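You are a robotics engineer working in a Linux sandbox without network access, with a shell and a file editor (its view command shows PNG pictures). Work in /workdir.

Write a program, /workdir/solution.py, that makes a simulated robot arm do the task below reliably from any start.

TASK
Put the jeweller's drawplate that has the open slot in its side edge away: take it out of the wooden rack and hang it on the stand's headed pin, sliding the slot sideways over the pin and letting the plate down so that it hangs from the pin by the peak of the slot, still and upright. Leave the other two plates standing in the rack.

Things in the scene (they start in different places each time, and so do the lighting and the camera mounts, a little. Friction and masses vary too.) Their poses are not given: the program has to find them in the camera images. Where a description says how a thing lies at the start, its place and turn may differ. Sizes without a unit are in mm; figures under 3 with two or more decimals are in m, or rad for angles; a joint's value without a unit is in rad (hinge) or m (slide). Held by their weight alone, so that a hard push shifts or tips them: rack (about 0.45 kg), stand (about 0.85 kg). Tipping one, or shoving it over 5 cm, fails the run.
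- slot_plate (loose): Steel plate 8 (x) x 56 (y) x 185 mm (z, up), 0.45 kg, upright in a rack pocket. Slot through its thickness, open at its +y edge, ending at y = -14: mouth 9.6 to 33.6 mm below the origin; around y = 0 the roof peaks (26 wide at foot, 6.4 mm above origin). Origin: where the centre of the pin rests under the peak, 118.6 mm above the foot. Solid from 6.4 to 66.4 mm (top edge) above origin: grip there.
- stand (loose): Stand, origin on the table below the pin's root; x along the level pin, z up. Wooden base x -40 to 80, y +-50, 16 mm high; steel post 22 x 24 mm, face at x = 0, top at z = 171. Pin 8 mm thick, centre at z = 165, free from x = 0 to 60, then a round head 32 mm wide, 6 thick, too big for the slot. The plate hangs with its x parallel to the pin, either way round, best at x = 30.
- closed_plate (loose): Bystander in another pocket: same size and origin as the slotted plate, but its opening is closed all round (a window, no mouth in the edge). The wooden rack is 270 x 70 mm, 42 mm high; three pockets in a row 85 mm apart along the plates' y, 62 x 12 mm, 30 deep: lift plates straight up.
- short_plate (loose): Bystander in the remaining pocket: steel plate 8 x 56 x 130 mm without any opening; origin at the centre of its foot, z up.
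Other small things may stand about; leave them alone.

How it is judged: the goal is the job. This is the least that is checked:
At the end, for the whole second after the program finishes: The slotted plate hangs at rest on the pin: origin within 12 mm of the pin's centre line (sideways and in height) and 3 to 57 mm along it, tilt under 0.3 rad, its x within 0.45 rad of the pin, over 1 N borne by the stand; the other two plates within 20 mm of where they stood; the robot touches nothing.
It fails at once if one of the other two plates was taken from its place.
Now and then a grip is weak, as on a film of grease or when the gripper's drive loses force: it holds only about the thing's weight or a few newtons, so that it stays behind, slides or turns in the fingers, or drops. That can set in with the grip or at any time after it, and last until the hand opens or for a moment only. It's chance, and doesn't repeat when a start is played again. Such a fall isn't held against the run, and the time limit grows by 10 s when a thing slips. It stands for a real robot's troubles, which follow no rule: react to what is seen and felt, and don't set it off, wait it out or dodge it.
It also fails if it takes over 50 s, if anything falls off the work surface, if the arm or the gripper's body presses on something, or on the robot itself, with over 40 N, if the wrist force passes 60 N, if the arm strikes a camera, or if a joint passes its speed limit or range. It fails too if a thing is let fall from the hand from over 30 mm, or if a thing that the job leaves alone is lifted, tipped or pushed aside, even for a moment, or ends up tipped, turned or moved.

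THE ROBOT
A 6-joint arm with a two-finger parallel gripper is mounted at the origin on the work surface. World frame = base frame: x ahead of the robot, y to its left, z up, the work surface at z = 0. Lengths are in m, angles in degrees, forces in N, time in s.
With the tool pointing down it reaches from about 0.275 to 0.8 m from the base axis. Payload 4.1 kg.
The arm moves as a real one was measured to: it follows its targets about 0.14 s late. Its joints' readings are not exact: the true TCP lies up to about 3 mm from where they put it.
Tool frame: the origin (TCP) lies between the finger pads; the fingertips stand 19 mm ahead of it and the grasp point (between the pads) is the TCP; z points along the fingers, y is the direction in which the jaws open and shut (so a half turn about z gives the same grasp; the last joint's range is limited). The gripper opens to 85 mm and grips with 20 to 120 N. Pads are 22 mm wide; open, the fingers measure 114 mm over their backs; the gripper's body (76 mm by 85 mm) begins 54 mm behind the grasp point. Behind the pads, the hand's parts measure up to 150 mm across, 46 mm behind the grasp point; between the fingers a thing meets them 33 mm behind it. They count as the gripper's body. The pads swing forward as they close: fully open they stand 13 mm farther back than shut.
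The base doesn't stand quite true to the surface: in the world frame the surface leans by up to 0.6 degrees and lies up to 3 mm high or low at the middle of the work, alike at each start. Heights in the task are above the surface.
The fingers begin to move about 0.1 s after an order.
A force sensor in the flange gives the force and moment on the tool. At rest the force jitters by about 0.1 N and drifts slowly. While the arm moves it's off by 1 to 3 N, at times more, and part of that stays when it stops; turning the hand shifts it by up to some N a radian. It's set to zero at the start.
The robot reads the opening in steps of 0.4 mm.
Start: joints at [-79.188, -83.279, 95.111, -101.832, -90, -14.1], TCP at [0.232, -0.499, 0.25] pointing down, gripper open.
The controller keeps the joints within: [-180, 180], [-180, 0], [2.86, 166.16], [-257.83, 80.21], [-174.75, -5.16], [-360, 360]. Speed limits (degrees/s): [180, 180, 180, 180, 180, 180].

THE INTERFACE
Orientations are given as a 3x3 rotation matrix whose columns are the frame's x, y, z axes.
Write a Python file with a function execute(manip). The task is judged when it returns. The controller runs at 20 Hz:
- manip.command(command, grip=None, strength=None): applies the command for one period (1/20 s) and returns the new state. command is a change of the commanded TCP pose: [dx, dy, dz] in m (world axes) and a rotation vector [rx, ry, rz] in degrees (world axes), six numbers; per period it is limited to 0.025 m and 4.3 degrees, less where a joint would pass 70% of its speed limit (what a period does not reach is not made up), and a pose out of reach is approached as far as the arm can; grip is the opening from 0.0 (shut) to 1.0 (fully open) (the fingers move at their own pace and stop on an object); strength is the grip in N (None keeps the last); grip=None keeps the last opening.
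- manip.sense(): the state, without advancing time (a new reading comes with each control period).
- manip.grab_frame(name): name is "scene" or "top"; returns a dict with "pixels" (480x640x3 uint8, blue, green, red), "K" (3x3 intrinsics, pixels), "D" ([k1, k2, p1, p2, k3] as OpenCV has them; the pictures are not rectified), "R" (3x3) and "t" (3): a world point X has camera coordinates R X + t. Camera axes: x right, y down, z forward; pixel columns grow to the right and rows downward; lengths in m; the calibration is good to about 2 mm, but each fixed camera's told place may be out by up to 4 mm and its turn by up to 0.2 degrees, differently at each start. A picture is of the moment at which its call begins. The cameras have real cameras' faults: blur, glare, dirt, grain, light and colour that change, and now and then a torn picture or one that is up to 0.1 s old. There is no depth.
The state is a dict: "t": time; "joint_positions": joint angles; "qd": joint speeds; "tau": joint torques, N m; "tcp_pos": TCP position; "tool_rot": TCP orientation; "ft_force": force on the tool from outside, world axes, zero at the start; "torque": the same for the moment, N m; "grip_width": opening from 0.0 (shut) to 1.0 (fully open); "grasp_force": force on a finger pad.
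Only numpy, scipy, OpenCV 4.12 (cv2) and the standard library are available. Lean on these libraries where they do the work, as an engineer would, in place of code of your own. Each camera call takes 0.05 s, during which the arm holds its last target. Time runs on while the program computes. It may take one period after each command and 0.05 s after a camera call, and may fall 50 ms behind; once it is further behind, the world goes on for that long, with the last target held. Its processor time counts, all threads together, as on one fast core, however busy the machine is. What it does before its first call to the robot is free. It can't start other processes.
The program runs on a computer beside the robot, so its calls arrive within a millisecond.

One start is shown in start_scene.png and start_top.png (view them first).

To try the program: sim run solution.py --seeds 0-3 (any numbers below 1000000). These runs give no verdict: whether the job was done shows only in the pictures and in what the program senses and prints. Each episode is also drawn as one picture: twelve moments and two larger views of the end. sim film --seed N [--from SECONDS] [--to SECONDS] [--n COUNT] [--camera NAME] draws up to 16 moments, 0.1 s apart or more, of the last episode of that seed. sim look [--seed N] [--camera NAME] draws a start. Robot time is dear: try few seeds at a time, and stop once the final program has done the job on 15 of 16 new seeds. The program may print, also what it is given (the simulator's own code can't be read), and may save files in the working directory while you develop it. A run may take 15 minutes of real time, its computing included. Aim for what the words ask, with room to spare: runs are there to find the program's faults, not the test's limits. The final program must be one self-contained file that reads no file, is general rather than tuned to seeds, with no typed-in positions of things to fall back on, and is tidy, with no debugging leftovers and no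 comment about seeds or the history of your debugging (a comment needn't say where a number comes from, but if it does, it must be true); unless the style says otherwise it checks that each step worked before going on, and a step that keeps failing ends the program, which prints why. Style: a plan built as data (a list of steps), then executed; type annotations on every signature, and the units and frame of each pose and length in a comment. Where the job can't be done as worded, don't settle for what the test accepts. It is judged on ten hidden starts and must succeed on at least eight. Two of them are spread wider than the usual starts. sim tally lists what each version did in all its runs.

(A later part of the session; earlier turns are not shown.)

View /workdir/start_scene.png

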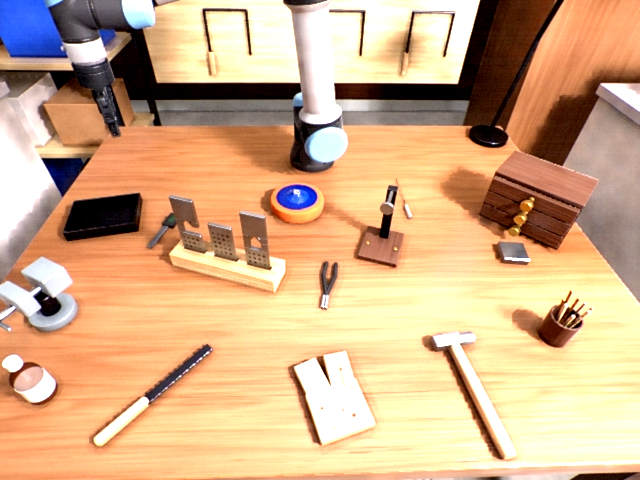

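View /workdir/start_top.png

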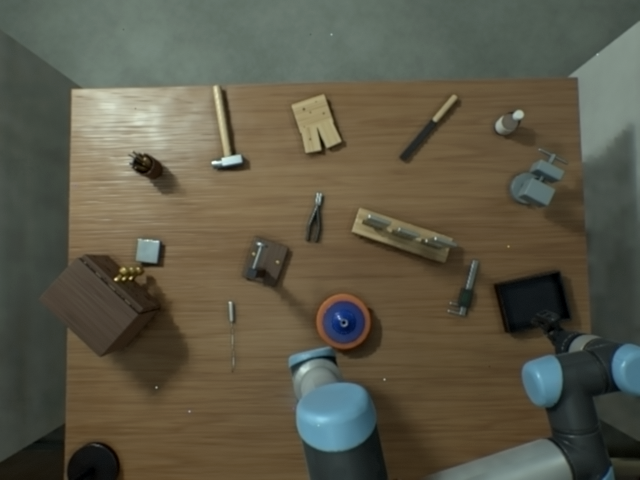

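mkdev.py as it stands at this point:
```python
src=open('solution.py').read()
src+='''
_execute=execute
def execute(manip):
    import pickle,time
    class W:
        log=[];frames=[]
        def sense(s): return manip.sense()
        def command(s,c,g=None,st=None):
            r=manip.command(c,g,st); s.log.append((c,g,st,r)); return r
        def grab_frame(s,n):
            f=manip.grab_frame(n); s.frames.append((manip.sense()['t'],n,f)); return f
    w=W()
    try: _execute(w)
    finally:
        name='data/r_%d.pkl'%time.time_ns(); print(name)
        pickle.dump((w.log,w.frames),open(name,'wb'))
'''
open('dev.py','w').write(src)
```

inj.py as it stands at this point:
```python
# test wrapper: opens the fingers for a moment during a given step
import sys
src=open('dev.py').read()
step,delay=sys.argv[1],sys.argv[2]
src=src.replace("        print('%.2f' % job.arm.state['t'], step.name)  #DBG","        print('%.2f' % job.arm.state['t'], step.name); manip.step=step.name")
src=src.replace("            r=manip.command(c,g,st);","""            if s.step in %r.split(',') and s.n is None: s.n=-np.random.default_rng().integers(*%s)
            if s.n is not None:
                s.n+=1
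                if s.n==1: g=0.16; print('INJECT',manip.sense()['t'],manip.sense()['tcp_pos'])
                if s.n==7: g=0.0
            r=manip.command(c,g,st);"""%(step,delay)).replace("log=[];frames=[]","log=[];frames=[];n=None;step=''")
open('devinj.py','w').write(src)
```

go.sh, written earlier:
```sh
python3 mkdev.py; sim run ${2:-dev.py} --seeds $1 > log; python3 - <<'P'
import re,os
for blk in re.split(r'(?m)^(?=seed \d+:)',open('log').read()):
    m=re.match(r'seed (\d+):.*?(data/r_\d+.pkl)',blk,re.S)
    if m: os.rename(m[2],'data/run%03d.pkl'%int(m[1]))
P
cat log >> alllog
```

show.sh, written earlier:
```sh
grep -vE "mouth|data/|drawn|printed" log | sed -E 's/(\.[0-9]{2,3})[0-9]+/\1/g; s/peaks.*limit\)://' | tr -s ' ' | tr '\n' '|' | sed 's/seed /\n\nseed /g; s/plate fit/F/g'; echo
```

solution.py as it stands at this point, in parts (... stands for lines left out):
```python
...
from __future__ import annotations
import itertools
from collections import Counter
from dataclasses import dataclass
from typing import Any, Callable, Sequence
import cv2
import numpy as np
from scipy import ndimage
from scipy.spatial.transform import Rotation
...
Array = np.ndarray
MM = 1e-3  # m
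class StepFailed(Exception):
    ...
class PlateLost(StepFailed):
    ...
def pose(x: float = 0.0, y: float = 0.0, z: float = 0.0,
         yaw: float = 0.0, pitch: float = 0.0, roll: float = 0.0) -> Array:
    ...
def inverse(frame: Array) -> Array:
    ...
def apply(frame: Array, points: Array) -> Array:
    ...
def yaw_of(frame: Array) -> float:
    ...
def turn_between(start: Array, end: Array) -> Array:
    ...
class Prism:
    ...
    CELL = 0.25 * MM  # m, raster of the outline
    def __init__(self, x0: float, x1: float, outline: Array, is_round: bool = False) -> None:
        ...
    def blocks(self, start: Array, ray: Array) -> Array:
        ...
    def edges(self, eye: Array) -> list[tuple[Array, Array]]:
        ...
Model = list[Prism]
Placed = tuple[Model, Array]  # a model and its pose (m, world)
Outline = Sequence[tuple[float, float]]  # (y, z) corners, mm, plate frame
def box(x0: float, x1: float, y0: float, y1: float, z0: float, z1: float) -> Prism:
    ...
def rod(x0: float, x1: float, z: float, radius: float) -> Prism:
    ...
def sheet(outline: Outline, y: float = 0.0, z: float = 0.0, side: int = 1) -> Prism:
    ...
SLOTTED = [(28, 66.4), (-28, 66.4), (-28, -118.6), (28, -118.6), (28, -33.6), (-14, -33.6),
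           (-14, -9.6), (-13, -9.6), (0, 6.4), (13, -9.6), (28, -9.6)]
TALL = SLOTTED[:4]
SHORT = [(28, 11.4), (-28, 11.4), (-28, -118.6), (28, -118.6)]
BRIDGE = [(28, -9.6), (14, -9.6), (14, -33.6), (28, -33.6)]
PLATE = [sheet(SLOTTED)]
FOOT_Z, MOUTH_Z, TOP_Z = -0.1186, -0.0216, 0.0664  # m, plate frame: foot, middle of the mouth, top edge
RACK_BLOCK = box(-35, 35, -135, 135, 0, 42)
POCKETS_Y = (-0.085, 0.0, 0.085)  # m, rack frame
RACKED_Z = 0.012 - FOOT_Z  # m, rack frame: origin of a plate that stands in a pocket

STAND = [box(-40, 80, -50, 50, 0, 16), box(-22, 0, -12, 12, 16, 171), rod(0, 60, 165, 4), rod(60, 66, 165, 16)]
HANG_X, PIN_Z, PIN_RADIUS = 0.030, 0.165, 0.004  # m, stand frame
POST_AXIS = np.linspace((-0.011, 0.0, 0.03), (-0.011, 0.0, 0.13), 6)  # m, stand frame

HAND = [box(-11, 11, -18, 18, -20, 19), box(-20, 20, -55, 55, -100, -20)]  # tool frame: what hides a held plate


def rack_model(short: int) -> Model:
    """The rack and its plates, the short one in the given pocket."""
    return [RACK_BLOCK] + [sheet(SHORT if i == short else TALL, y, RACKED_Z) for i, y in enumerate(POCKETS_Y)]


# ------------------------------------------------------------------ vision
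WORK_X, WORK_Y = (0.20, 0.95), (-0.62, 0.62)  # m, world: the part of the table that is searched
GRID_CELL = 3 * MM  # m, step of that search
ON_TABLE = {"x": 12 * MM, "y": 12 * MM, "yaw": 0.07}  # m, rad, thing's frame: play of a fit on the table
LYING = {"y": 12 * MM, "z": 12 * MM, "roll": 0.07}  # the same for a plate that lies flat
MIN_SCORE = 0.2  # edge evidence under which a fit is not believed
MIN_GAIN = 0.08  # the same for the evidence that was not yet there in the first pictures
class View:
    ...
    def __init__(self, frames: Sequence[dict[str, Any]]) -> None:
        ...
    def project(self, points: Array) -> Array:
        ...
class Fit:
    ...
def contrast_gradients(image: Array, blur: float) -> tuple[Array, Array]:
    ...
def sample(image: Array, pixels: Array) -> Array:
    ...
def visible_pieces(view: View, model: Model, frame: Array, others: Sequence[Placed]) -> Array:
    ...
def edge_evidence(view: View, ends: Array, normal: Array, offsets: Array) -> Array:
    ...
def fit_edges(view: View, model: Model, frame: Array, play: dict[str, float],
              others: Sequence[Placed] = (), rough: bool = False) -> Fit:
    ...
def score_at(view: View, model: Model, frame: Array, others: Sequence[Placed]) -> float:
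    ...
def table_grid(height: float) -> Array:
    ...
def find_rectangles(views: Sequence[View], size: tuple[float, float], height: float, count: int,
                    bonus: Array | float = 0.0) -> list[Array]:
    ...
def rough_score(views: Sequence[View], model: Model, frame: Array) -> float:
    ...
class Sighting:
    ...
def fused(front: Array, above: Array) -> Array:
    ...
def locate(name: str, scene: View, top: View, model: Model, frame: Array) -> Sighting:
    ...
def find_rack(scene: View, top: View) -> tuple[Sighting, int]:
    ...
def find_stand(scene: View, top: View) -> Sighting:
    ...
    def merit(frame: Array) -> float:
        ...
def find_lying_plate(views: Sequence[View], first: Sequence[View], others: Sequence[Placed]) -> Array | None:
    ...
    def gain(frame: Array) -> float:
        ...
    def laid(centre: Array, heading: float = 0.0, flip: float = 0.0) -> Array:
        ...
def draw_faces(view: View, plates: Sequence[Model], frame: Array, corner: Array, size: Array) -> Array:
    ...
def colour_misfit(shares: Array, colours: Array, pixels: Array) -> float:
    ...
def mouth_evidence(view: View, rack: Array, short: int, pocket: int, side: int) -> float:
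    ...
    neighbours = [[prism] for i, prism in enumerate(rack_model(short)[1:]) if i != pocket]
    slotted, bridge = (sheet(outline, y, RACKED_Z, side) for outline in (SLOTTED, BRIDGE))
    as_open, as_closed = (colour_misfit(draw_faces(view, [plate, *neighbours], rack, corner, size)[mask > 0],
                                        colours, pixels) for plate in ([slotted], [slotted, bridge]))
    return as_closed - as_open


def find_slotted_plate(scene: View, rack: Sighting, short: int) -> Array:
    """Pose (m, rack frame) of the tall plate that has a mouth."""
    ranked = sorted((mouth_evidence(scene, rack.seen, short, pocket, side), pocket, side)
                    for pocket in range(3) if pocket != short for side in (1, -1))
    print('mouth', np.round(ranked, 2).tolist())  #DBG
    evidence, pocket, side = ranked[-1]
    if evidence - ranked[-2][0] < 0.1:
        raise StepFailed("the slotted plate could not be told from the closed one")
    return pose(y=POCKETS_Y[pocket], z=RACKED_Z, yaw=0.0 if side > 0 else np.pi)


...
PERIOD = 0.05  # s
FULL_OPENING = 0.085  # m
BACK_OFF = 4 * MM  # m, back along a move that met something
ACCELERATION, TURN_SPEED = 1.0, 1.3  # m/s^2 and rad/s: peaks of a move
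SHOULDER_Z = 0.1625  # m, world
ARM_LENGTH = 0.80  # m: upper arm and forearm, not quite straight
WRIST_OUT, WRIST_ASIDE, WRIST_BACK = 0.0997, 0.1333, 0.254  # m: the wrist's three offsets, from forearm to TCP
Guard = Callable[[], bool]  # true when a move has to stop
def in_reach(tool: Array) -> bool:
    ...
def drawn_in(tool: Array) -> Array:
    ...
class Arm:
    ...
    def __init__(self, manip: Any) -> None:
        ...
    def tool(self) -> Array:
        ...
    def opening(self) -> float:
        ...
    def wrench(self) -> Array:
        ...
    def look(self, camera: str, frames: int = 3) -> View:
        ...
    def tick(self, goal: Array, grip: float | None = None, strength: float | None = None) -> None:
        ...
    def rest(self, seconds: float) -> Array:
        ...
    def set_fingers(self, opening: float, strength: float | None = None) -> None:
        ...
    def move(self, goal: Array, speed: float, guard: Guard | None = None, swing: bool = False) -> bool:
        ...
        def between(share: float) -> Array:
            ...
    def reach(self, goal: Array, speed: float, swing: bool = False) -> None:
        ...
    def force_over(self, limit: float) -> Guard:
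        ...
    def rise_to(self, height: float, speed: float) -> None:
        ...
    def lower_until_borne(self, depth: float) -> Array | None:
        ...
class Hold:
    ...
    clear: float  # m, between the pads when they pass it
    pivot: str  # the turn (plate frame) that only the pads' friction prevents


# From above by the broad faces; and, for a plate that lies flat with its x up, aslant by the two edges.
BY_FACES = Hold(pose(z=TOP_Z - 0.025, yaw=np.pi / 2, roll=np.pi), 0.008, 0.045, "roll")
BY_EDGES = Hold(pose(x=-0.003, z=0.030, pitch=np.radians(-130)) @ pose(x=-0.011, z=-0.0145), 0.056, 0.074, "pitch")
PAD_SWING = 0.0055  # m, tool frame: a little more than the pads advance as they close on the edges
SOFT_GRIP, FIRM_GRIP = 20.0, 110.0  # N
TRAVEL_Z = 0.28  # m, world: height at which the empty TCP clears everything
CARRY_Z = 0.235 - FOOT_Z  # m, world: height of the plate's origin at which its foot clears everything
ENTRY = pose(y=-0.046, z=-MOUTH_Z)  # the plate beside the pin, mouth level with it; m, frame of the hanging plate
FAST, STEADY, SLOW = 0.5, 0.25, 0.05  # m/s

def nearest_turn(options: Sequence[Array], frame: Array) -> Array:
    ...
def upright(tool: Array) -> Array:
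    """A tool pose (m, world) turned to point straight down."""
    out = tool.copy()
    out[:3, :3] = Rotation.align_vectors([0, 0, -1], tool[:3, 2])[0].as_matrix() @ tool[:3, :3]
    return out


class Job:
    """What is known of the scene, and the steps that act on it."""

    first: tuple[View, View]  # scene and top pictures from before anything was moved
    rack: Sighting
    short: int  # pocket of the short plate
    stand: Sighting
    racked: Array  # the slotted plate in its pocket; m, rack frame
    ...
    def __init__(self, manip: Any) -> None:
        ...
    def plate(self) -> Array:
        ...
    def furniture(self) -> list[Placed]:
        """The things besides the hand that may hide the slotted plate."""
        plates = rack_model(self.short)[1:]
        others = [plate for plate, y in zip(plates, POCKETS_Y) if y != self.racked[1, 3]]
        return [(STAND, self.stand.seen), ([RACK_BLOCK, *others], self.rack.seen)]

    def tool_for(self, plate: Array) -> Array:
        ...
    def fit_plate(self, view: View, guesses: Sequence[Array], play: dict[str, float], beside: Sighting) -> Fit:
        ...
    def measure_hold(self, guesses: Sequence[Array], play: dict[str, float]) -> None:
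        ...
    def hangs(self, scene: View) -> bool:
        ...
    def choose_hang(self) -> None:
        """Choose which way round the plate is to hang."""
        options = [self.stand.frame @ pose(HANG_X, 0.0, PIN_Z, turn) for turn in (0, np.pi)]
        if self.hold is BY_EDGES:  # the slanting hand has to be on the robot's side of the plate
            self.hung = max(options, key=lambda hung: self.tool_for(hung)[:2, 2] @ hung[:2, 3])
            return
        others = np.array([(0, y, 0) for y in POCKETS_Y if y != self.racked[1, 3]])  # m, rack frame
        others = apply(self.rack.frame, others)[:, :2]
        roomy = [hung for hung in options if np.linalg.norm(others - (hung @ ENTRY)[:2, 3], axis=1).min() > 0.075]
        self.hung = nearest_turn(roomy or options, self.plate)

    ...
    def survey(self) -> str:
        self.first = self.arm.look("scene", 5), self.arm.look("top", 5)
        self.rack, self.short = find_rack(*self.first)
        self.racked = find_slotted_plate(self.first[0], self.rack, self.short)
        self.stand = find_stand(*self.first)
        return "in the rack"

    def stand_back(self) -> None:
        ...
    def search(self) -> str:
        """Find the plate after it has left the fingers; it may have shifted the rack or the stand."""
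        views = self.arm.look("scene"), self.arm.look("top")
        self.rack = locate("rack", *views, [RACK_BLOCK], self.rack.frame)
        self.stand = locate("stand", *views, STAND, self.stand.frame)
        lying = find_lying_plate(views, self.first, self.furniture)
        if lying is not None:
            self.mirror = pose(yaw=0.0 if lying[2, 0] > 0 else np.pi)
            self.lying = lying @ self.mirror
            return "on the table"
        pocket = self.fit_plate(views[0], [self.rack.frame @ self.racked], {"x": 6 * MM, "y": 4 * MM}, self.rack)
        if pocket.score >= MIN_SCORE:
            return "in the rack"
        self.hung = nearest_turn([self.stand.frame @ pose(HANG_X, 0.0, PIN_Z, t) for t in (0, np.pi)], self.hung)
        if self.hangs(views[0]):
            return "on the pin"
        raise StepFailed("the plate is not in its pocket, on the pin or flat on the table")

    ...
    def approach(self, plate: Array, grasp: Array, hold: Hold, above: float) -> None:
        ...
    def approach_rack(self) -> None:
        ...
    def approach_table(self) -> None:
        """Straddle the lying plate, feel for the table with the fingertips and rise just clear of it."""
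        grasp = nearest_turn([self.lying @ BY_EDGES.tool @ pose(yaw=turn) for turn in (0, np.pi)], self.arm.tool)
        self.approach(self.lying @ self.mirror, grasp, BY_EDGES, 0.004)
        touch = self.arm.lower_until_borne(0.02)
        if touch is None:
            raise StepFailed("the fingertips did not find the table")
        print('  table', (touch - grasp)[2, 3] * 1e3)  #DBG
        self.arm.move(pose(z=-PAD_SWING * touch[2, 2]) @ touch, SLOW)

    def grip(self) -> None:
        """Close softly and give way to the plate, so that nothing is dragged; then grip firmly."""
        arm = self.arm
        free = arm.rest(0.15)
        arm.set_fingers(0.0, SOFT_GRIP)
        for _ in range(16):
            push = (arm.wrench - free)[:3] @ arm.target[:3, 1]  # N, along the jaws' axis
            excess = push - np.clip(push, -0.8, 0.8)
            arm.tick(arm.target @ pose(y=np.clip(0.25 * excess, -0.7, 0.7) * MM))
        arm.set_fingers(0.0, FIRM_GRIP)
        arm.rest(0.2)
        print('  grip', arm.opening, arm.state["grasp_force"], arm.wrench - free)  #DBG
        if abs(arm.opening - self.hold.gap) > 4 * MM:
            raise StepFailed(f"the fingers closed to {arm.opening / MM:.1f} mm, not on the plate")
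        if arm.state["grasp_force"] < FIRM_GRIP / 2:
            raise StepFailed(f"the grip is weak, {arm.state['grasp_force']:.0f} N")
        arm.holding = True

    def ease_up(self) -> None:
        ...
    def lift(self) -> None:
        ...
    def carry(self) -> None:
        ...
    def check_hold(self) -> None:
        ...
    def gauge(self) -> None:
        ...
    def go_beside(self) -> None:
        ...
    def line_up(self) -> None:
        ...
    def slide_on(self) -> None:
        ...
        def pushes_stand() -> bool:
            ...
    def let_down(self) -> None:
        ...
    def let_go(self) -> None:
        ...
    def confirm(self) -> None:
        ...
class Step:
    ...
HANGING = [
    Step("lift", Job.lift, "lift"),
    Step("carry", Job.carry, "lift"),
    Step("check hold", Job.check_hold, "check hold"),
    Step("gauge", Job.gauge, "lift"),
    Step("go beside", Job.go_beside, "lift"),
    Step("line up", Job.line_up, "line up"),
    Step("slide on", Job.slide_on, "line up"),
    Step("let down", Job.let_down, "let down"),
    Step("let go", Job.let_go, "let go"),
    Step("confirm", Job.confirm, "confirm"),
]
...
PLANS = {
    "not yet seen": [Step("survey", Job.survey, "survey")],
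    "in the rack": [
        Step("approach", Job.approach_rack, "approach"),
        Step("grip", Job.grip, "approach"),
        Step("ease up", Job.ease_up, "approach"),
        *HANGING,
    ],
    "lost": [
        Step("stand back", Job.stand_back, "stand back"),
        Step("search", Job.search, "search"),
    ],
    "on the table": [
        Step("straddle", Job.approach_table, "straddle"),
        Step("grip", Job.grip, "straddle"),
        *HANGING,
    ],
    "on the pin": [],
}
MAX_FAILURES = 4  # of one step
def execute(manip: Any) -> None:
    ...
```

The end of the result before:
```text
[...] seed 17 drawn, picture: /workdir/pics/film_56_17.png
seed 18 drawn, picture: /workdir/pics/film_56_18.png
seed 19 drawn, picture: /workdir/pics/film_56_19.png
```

```bash
cd /workdir; cat > lastv.py <<'E'
import pickle,numpy as np,cv2,sys
T=[]
for n in map(int,sys.argv[1:]):
    log,fr=pickle.load(open('data/run%03d.pkl'%n,'rb'))
    k=[i for i,f in enumerate(fr) if f[1]=='top'][-1]
    T.append(cv2.resize(np.hstack([fr[k-3][2]['pixels'][130:400,100:560],fr[k][2]['pixels'][90:360,120:580]]),None,fx=1.6,fy=1.6,interpolation=cv2.INTER_CUBIC))
cv2.imwrite('v.png',np.vstack(T))
E
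python3 lastv.py 17 18 19
```

View /workdir/v.png

View /workdir/pics/film_56_18.png

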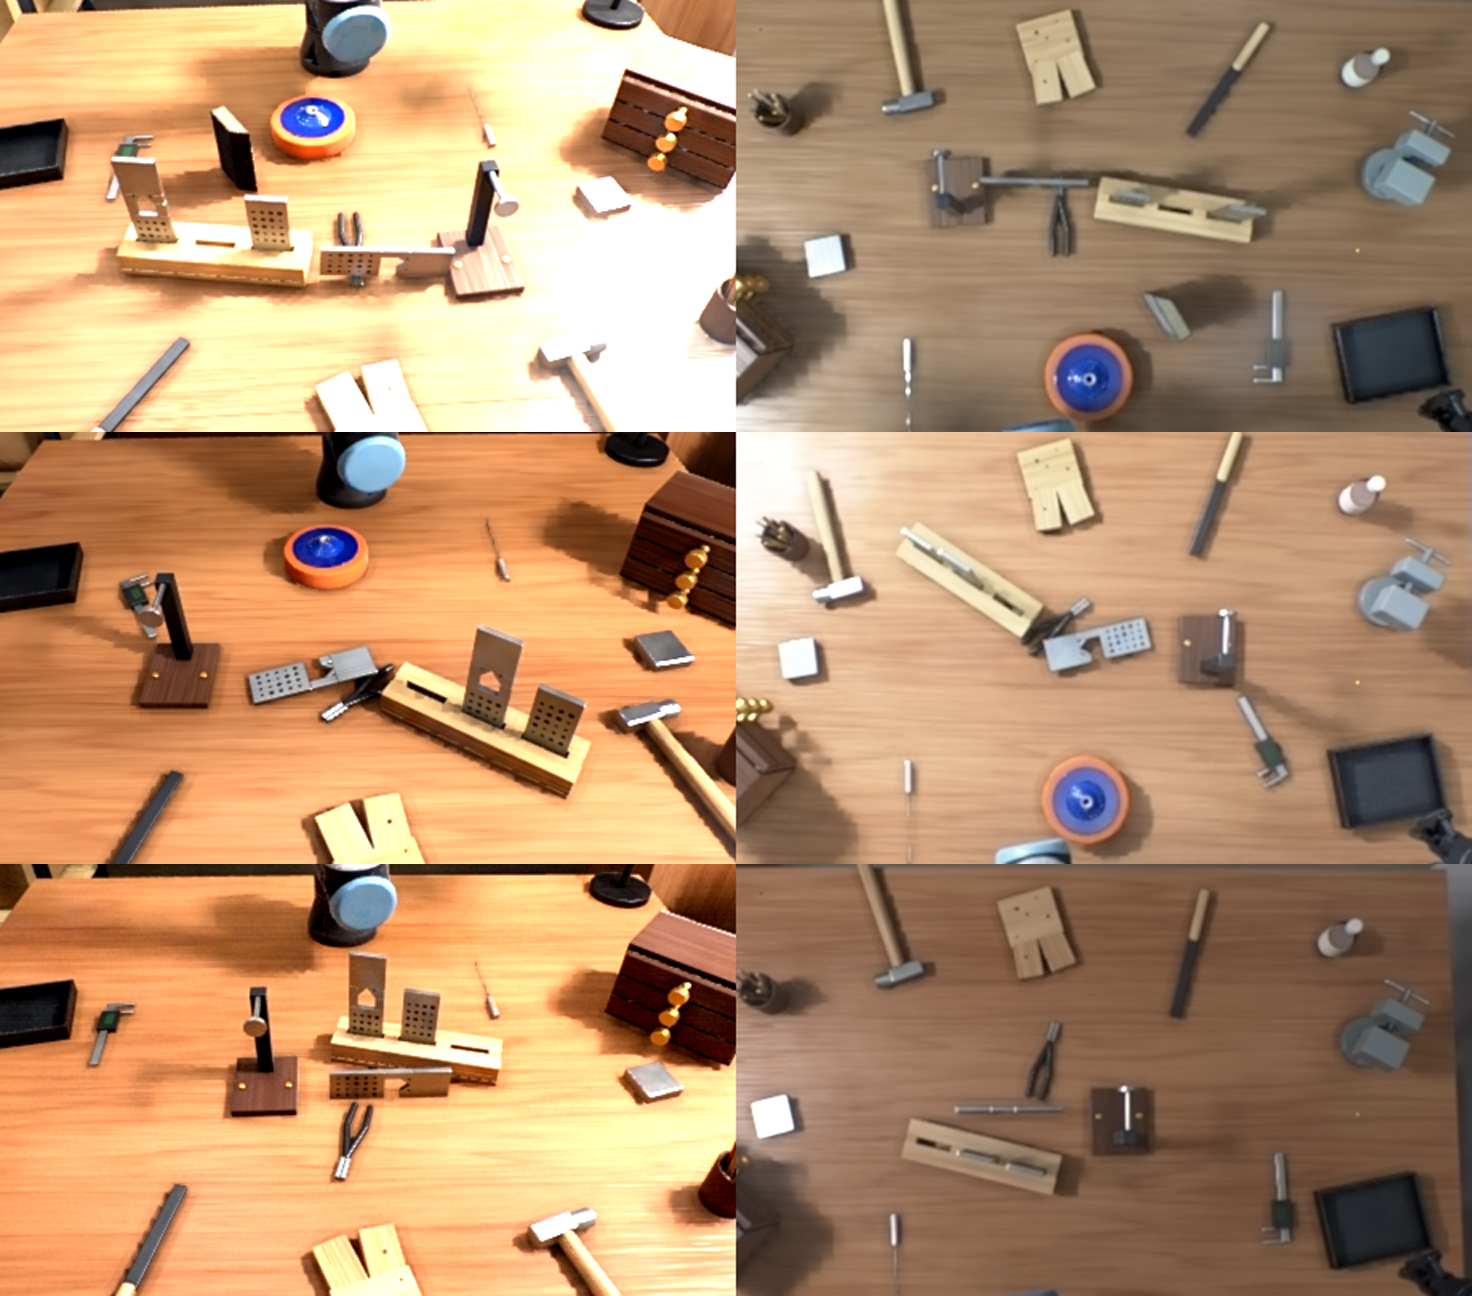

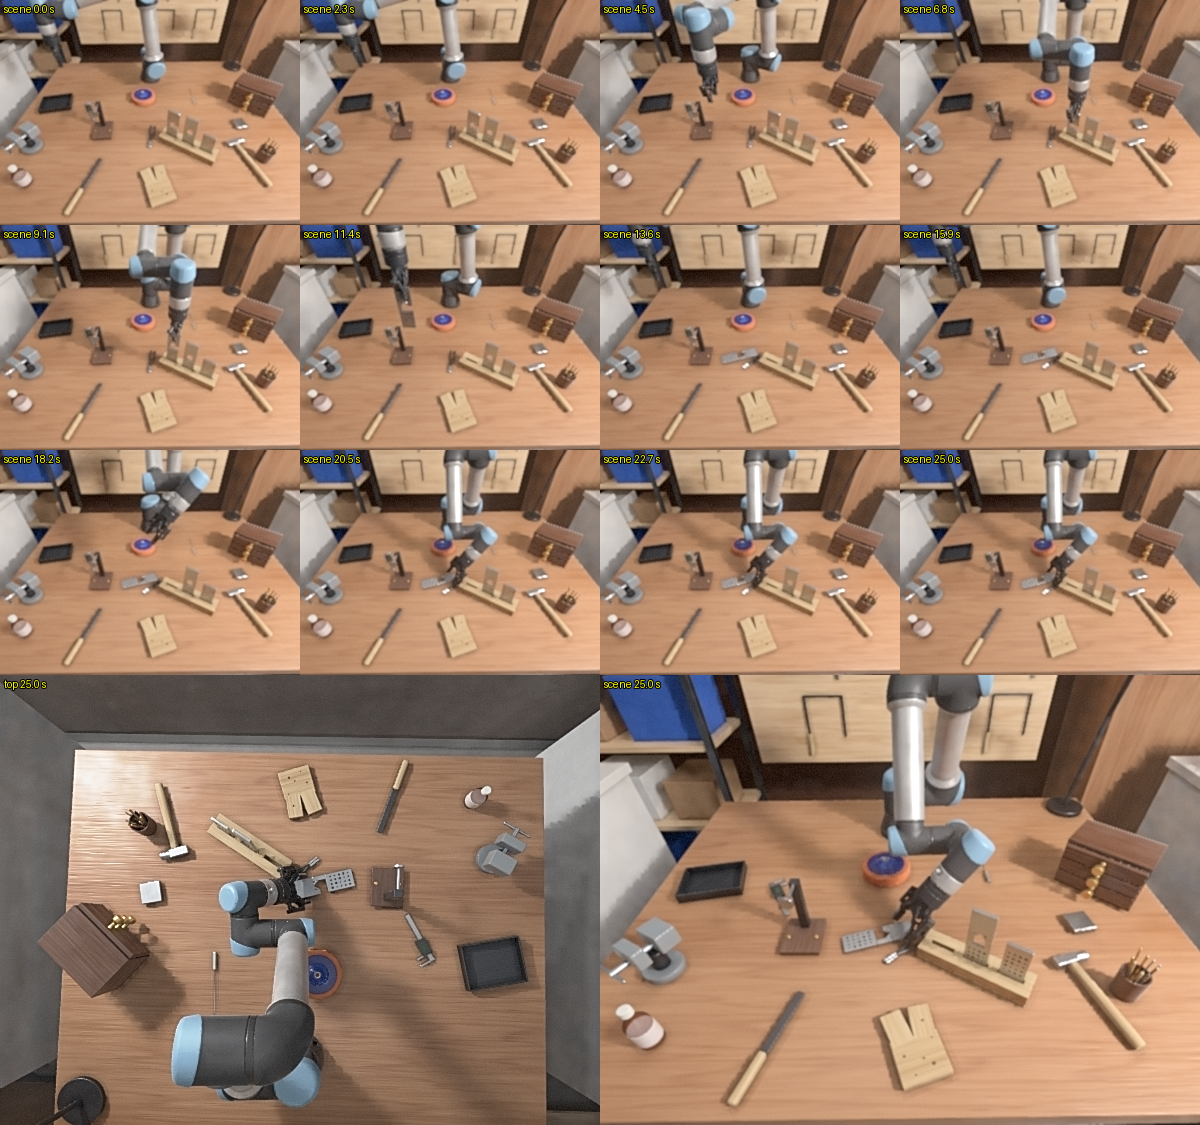

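```bash
cd /workdir; python3 - <<'E'
s=open('solution.py').read()
def rep(a,b):
    global s
    assert s.count(a)==1,a
    s=s.replace(a,b)
rep('''  # tool frame: what hides a held plate
''','''  # tool frame: what hides a held plate
# Balls (x, y, z, radius; m, tool frame) that fill the open hand and the wrist.
HAND_BALLS = np.array([(0, 44, 0, 12), (0, -44, 0, 12), (0, 50, -45, 22), (0, -50, -45, 22),
                       (0, 0, -90, 42), (0, 0, -160, 42), (0, 0, -240, 55)]) * MM
''')
rep('''class Job:
''','''def has_room(tool: Array, things: Sequence[Placed]) -> bool:
    """Whether the open hand can come down to a tool pose (m, world) without meeting the things."""
    for model, place in things:
        centres = apply(inverse(place) @ tool, HAND_BALLS[:, :3])
        for prism in model:
            gap = np.linalg.norm(centres - np.clip(centres, (*prism.low[:2], -np.inf), prism.high), axis=1)
            if (gap < HAND_BALLS[:, 3]).any():
                return False
    return True


class Job:
''')
rep('''        self.approach(self.lying @ self.mirror,''','''        if not has_room(grasp, self.furniture):
            raise StepFailed("the plate lies too near the rack or the stand for the hand")
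        self.approach(self.lying @ self.mirror,''')
open('solution.py','w').write(s)
E
python3 mkdev.py; python3 inj.py carry "(26,34)"; bash go.sh 3,5,7,11 devinj.py; bash show.sh; grep drawn log
```

```text


seed 3: ran (36.38 s, 3.53 s of it while the program computed)| {'wrist_N': 10.1, 'joint_speed': 0.55}| 0.00 survey| rack 0.371 0.452 0.000| stand 0.366 0.301 0.002| 0.00 approach| 7.97 grip| grip 0.006 108.240 [ 0.670 0.455 0.558 0.045 -0.260 -0.004]| 9.22 ease up| F 0.33/0.35 [ 1.2 -1.8 0. ] [0. 0. 0.]| F 0.36/0.26 [ 0. 0. 10.5] [0. 0. 0.]| 9.97 lift| 11.68 carry| INJECT 13.17 [ 0.565 -0.153 0.394]| Step 'carry' failed: the plate slipped out of the fingers.| 13.68 stand back| 15.62 search| rack 0.374 0.552 0.002| stand 0.371 0.292 0.003| lying [0.93, 0.83, 0.75, 0.8] 0.366 [ 0.639 -0.110 0.00 ] [0.392 0.919]| 15.62 straddle| table -2.102| 22.88 grip| grip 0.051 112.917 [ 0.125 1.801 7.837 -0.782 0.543 -0.093]| Step 'grip' failed: the fingers closed to 51.0 mm, not on the plate.| 24.13 straddle| table -2.102| 26.53 grip| grip 0.051 112.981 [ 0.472 1.772 7.274 -0.754 0.579 -0.148 ]| Step 'grip' failed: the fingers closed to 51.4 mm, not on the plate.| 27.78 straddle| table -2.108| 30.18 grip| grip 0.051 113.006 [ 0.501 2.097 6.925 -0.729 0.430 -0.059]| Step 'grip' failed: the fingers closed to 51.4 mm, not on the plate.| 31.43 straddle| table -2.102| 33.83 grip| grip 0.051 112.975 [-3.382e-03 1.278e+00 7.387e+00 -7.306e-01| 5.784e-01 -1.353e-01]| Step 'grip' failed: the fingers closed to 51.4 mm, not on the plate.| Giving up: 'grip' keeps failing.|

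seed 5: ran (39.95 s, 5.3 s of it while the program computed)| {'wrist_N': 4.87, 'joint_speed': 0.69}| 0.00 survey| rack 0.359 0.391 0.003| stand 0.346 0.297 0.002| 0.00 approach| 9.96 grip| grip 0.006 107.901 [ 0.535 0.360 1.518 0.039 -0.202 0.010 ]| 11.21 ease up| F 0.25/0.28 [0.2 0.4 0. ] [0. 0. 0.]| F 0.26/0.21 [-0. 0. 14.] [0. 0. 0.]| 11.96 lift| 13.66 carry| INJECT 15.258 [ 0.677 -0.019 0.394]| Step 'carry' failed: the plate slipped out of the fingers.| 15.76 stand back| 18.11 search| rack 0.343 0.533 0.005| stand 0.349 0.299 0.002| lying [0.83, 0.94, 0.82, 0.76] 0.398 [ 0.855 -0.086 0.00 ] [ 0.999 -0.018]| 18.11 straddle| Step 'straddle' failed: the arm does not reach the pose it needs.| 25.45 straddle| Step 'straddle' failed: the arm does not reach the pose it needs.| 29.85 straddle| Step 'straddle' failed: the arm does not reach the pose it needs.| 34.25 straddle| Step 'straddle' failed: the arm does not reach the pose it needs.| Giving up: 'straddle' keeps failing.|

seed 7: ran (38.31 s, 4.61 s of it while the program computed)| {'wrist_N': 9.4, 'joint_speed': 0.41}| 0.00 survey| rack 0.426 0.445 0.002| stand 0.419 0.322 0.004| 0.00 approach| 8.76 grip| grip 0.006 107.873 [ 0.230 -0.192 1.384 -0.030 -0.240 0.010]| 10.01 ease up| F 0.44/0.44 [-5.6 -0.2 0. ] [ 0. 0. -0.]| F 0.46/0.31 [-0. 0. 9.4] [ 0. 0. -0.]| 10.76 lift| 12.46 carry| INJECT 13.858 [ 0.660 -0.102 0.394]| Step 'carry' failed: the plate slipped out of the fingers.| 14.36 stand back| 16.71 search| rack 0.340 0.536 0.004| stand 0.412 0.324 0.003| lying [0.71, 0.68, 0.76, 0.83] 0.310 [0.651 0.068 0.00 ] [-0.156 0.987]| 16.71 straddle| table -2.509| 24.66 grip| grip 0.051 113.049 [-1.666 0.742 8.153 -1.100 -0.081 -0.313]| Step 'grip' failed: the fingers closed to 51.4 mm, not on the plate.| 25.91 straddle| table -2.512| 28.36 grip| grip 0.051 112.999 [-1.533 1.623 6.689 -0.870 -0.170 -0.212]| Step 'grip' failed: the fingers closed to 51.0 mm, not on the plate.| 29.61 straddle| table -2.508| 32.06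 grip| grip 0.051 113.183 [-1.601 0.431 6.658 -1.025 -0.054 -0.292]| Step 'grip' failed: the fingers closed to 51.4 mm, not on the plate.| 33.31 straddle| table -2.504| 35.76 grip| grip 0.051 113.152 [-2.317e+00 9.664e-01 7.448e+00 -1.087e+00| -3.848e-03 -3.549e-01]| Step 'grip' failed: the fingers closed to 51.4 mm, not on the plate.| Giving up: 'grip' keeps failing.|

seed 11: ran (39.17 s, 5.42 s of it while the program computed)| {'wrist_N': 20.03, 'joint_speed': 0.46}| 0.00 survey| rack 0.395 0.440 0.003| stand 0.399 0.234 0.014| 0.00 approach| 6.92 grip| grip 0.006 108.106 [-0.203 -1.233 2.115 -0.093 0.015 0.007]| 8.18 ease up| F 0.36/0.36 [-2.2 1.8 0. ] [ 0. -0. 0.]| F 0.34/0.22 [ 0. -0. 10.] [ 0. -0. 0.]| 8.93 lift| 10.62 carry| INJECT 11.97 [0.522 0.190 0.394]| Step 'carry' failed: the plate slipped out of the fingers.| 12.47 stand back| 16.57 search| rack 0.411 0.539 0.004| stand 0.402 0.241 0.012| lying [0.73, 0.75, 0.9, 0.81] 0.387 [0.404 0.091 0.00 ] [-0.589 -0.807]| 16.57 straddle| table -4.630| 24.92 grip| grip 0.051 111.322 [-4.098 -1.299 20.177 2.432 -0.982 0.469]| Step 'grip' failed: the fingers closed to 51.4 mm, not on the plate.| 26.17 straddle| table -4.630| 28.82 grip| grip 0.051 112.280 [ 0.652 -1.154 14.085 1.783 -1.509 -0.192]| Step 'grip' failed: the fingers closed to 51.0 mm, not on the plate.| 30.07 straddle| table -4.627| 32.72 grip| grip 0.051 111.449 [-4.222 -1.183 18.722 2.478 -0.836 0.516]| Step 'grip' failed: the fingers closed to 51.4 mm, not on the plate.| 33.97 straddle| table -4.630| 36.62 grip| grip 0.051 111.379 [-3.409 -0.787 18.870 2.367 -0.953 0.489 ]| Step 'grip' failed: the fingers closed to 51.4 mm, not on the plate.| Giving up: 'grip' keeps failing.|4 run|
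seed 3 drawn, picture: /workdir/pics/film_60_3.png
seed 5 drawn, picture: /workdir/pics/film_60_5.png
seed 7 drawn, picture: /workdir/pics/film_60_7.png
seed 11 drawn, picture: /workdir/pics/film_60_11.png
```

```bash
cd /workdir; python3 - <<'E'
s=open('solution.py').read()
def rep(a,b):
    global s
    assert s.count(a)==1,a
    s=s.replace(a,b)
rep('''        arm.set_fingers(0.0, FIRM_GRIP)
        arm.rest(0.2)
        print('  grip', arm.opening, arm.state["grasp_force"], arm.wrench - free)  #DBG
        if abs(arm.opening - self.hold.gap) > 4 * MM:
            raise StepFailed(f"the fingers closed to {arm.opening / MM:.1f} mm, not on the plate")
''','''        print('  soft', arm.opening, np.round(arm.wrench - free, 1)[:3])  #DBG
        if abs(arm.opening - self.hold.gap) > 4 * MM:
            raise StepFailed(f"the fingers closed to {arm.opening / MM:.1f} mm, not on the plate")
        arm.set_fingers(0.0, FIRM_GRIP)
        arm.rest(0.2)
        print('  grip', arm.opening, arm.state["grasp_force"], np.round(arm.wrench - free, 1)[:3])  #DBG
''')
rep("PAD_SWING = 0.0055","PAD_SWING = 0.007")
rep('''        if not has_room(grasp, self.furniture):
            raise StepFailed("the plate lies too near the rack or the stand for the hand")''','''        if not in_reach(pose(z=TRAVEL_Z - grasp[2, 3]) @ grasp):
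            raise StepFailed("the plate lies out of reach")
        if not has_room(grasp, self.furniture):
            raise StepFailed("the plate lies too near the rack or the stand for the hand")''')
rep('''        plates = rack_model(self.short)[1:]
        others = [plate for plate, y in zip(plates, POCKETS_Y) if y != self.racked[1, 3]]
        return [(STAND, self.stand.seen), ([RACK_BLOCK, *others], self.rack.seen)]''','''        return [(STAND, self.stand.seen), (self.emptied_rack, self.rack.seen)]''')
rep('''        self.rack, self.short = find_rack(*self.first)
        self.racked = find_slotted_plate(self.first[0], self.rack, self.short)
''','''        self.rack, short = find_rack(*self.first)
        pocket, self.racked = find_slotted_plate(self.first[0], self.rack, short)
        self.emptied_rack = rack_model(short)
        del self.emptied_rack[1 + pocket]
''')
rep("    short: int  # pocket of the short plate\n","    emptied_rack: Model  # the rack with the two plates that stay\n")
rep('''def find_slotted_plate(scene: View, rack: Sighting, short: int) -> Array:
    """Pose (m, rack frame) of''','''def find_slotted_plate(scene: View, rack: Sighting, short: int) -> tuple[int, Array]:
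    """Pocket and pose (m, rack frame) of''')
rep("    return pose(y=POCKETS_Y[pocket], z=RACKED_Z","    return pocket, pose(y=POCKETS_Y[pocket], z=RACKED_Z")
rep('locate("rack", *views, [RACK_BLOCK], ','locate("rack", *views, self.emptied_rack, ')
rep('''        others = np.array([(0, y, 0) for y in POCKETS_Y if y != self.racked[1, 3]])  # m, rack frame
        others = apply(self.rack.frame, others)[:, :2]
''','''        others = apply(self.rack.frame, np.array([(p.low + p.high) / 2 for p in self.emptied_rack[1:]]))[:, :2]
''')
open('solution.py','w').write(s)
E
python3 mkdev.py; python3 inj.py carry "(26,34)"; bash go.sh 3,7,11 devinj.py; bash show.sh; grep drawn log
```

```text


seed 3: ran (45.86 s, 4.86 s of it while the program computed)| {'wrist_N': 8.96, 'joint_speed': 0.53}| 0.00 survey| rack 0.371 0.451 0.000| stand 0.366 0.299 0.002| 0.00 approach| 8.27 grip| soft 0.007 [0.2 0.2 0.2]| grip 0.006 108.282 [0.1 0.7 1.6]| 9.52 ease up| F 0.33/0.35 [ 1.2 -1.3 0. ] [ 0. 0. -0.]| F 0.35/0.26 [-0. -0. 9.8] [ 0. 0. -0.]| 10.27 lift| 11.97 carry| INJECT 13.516 [ 0.563 -0.175 0.394]| Step 'carry' failed: the plate slipped out of the fingers.| 14.02 stand back| 15.97 search| rack 0.380 0.465 0.000| stand 0.356 0.290 0.002| lying [0.95, 0.83, 0.76, 0.81] 0.358 [ 0.607 -0.132 0.00 ] [0.226 0.974]| 15.97 straddle| table -2.150| 23.73 grip| soft 0.054 [-0.3 0.3 2. ]| grip 0.050 112.858 [-0.3 1.5 6.6]| 24.98 lift| Step 'lift' failed: the hand met something on its way.| 25.88 lift| 28.28 carry| 32.93 check hold| F 0.34/0.06 [-4.7 -3.2 -8.7] [-0. 0.7 0. ]| 32.93 gauge| touch -1.852| F 0.34/0.05 [2.4 3.5 0. ] [-0. 0.2 0. ]| 36.43 go beside| 38.33 line up| F 0.34/0.07 [ 0. -1.1 -1.6] [-0. -0.3 0. ]| 38.33 slide on| slide moment 0.041| 40.45 let down| seat True 0.549| 41.95 let go| 43.35 confirm| F 0.37/0.06 [-1. 0.9 -0. ] [0.6 0. 0. ]| The plate hangs on the pin.|

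seed 7: ran (19.22 s, 4.33 s of it while the program computed)| {'wrist_N': 5.81, 'joint_speed': 0.41}| 0.00 survey| rack 0.425 0.444 0.002| stand 0.419 0.322 0.004| 0.00 approach| 7.99 grip| soft 0.007 [-0.1 0.1 0.3]| grip 0.006 107.767 [-0.2 0.3 2.3]| 9.24 ease up| F 0.44/0.44 [-6.5 -0.1 0. ] [ 0. -0. -0.]| F 0.46/0.31 [0. 0. 9.4] [ 0. -0. -0.]| 9.99 lift| 11.69 carry| INJECT 13.191 [ 0.669 -0.140 0.394]| Step 'carry' failed: the plate slipped out of the fingers.| 13.69 stand back| 16.04 search| rack 0.419 0.440 0.003| stand 0.399 0.299 0.003| lying [0.73, 0.84, 0.69, 0.64] 0.289 [ 0.679 -0.380 0.00 ] [ 0.328 -0.944]| 16.04 straddle| Step 'straddle' failed: the plate lies out of reach.| 16.04 straddle| Step 'straddle' failed: the plate lies out of reach.| 16.04 straddle| Step 'straddle' failed: the plate lies out of reach.| 16.04 straddle| Step 'straddle' failed: the plate lies out of reach.| Giving up: 'straddle' keeps failing.|

seed 11: ran (23.78 s, 8.28 s of it while the program computed)| {'wrist_N': 5.16, 'joint_speed': 0.46}| 0.00 survey| rack 0.395 0.442 0.003| stand 0.399 0.247 0.003| 0.00 approach| 6.34 grip| soft 0.007 [-0. 0.7 0.8]| grip 0.006 107.771 [0.3 0.2 2.3]| 7.59 ease up| F 0.36/0.35 [-2.7 1.9 0. ] [-0. 0. 0.]| F 0.34/0.22 [ 0. -0. 8.9] [-0. 0. 0.]| 8.34 lift| 10.04 carry| INJECT 11.641 [0.512 0.260 0.394]| 11.89 check hold| F 0.30/0.05 [ 0. 7.2 -20.9] [-2. 0. -0.]| 11.89 gauge| Step 'gauge' failed: the plate slipped out of the fingers.| 12.35 stand back| 16.45 search| rack 0.412 0.469 0.004| stand 0.401 0.232 0.014| lying [0.48, 0.5, 0.5, 0.49] 0.020 [0.912 0.431 0.00 ] [-0.041 0.999]| F 0.11/0.30 [-6.4 2.4 0. ] [ 0. 0. -0.]| F 0.26/0.27 [18.9 8.7 0. ] [ 1. 0. -0.]| Step 'search' failed: the plate is not in its pocket, on the pin or flat on the table.| 16.45 search| rack 0.412 0.465 0.003| stand 0.400 0.239 0.014| lying [0.47, 0.5, 0.5, 0.48] 0.019 [0.914 0.379 0.00 ] [ 0.039 -0.999 ]| F 0.11/0.29 [-6.4 2.4 0. ] [0. 0. 0.]| F 0.26/0.27 [18.7 8.5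 0. ] [ 0.8 -0. -0. ]| Step 'search' failed: the plate is not in its pocket, on the pin or flat on the table.| 16.45 search| rack 0.413 0.470 0.003| stand 0.399 0.241 0.002| lying [0.73, 0.63, 0.57, 0.62] 0.274 [0.549 0.497 0.00 ] [0.092 0.995]| 16.45 straddle| Step 'straddle' failed: the plate lies out of reach.| 16.45 straddle| Step 'straddle' failed: the plate lies out of reach.| 16.45 straddle| Step 'straddle' failed: the plate lies out of reach.| 16.45 straddle| Step 'straddle' failed: the plate lies out of reach.| Giving up: 'straddle' keeps failing.|3 run|
seed 3 drawn, picture: /workdir/pics/film_63_3.png
seed 7 drawn, picture: /workdir/pics/film_63_7.png
seed 11 drawn, picture: /workdir/pics/film_63_11.png
```

View /workdir/pics/film_63_3.png

```bash
cd /workdir; python3 lastv.py 7 11; sim tally | tail -8
```

View /workdir/v.png

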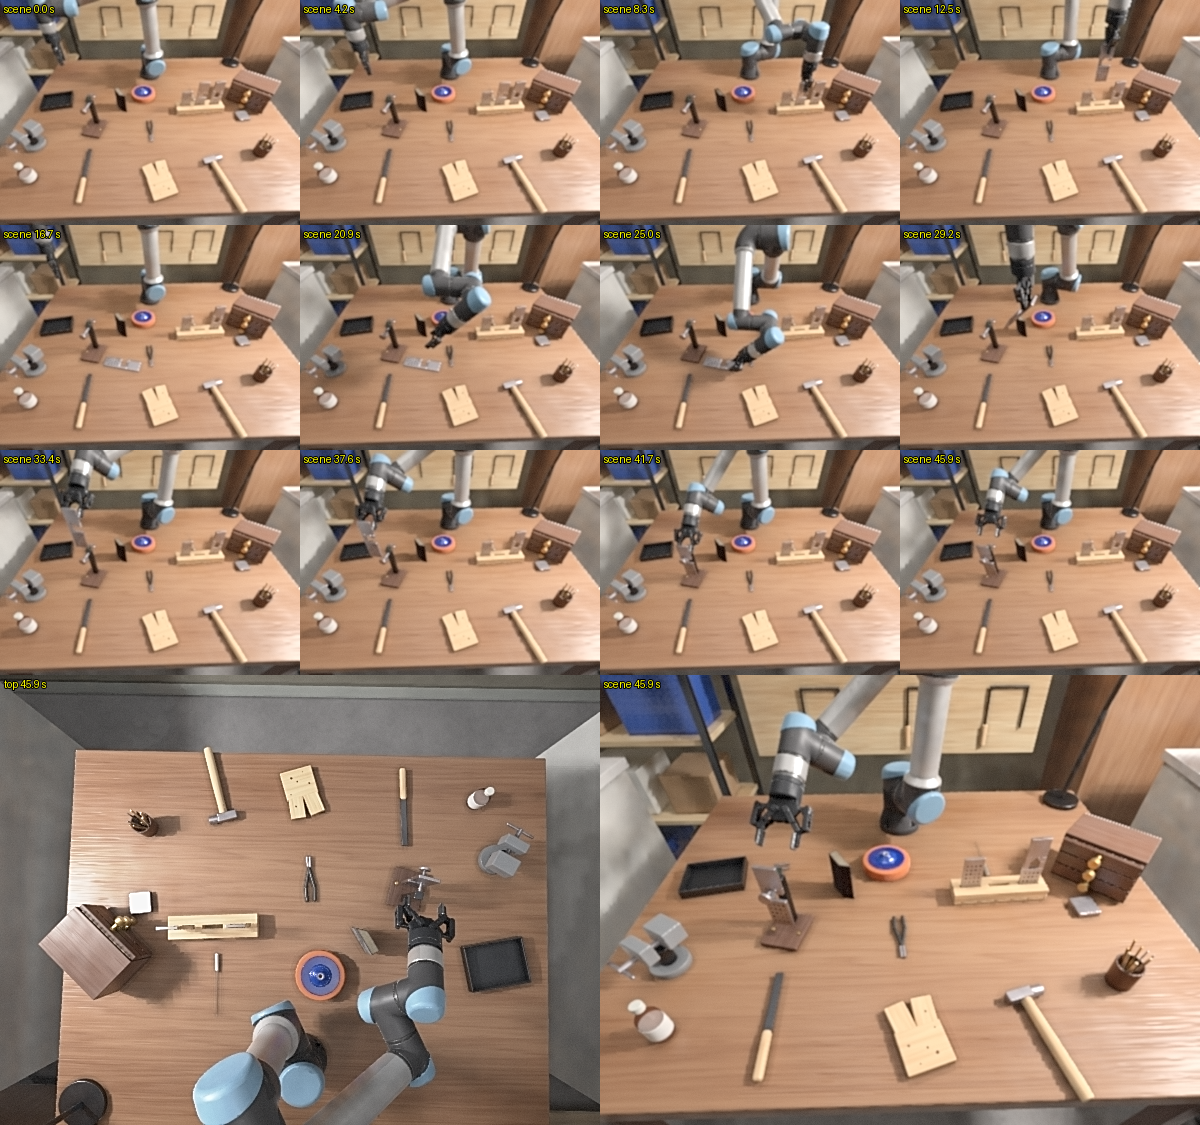

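```text
version 3, exp1.py: 1 runs, on seeds 1; peak wrist force 7 N, highest fall 0 mm, largest shift of a thing to be left alone 0 mm
version 4, dev.py: 16 runs, on seeds 0-15; peak wrist force 7 N, highest fall 0 mm, largest shift of a thing to be left alone 3 mm
version 5, devinj.py: 6 runs, on seeds 16-21; peak wrist force 6 N, highest fall 218 mm, largest shift of a thing to be left alone 41 mm
version 6, devinj.py: 2 runs, on seeds 17-18; peak wrist force 18 N, highest fall 226 mm, largest shift of a thing to be left alone 12 mm
version 7, devinj.py: 3 runs, on seeds 17-19; peak wrist force 20 N, highest fall 176 mm, largest shift of a thing to be left alone 61 mm
version 8, devinj.py: 4 runs, on seeds 3,5,7,11; peak wrist force 20 N, highest fall 192 mm, largest shift of a thing to be left alone 75 mm
version 9, devinj.py: 3 runs, on seeds 3,7,11; peak wrist force 9 N, highest fall 204 mm, largest shift of a thing to be left alone 4 mm
The program as it stands hasn't run.
```

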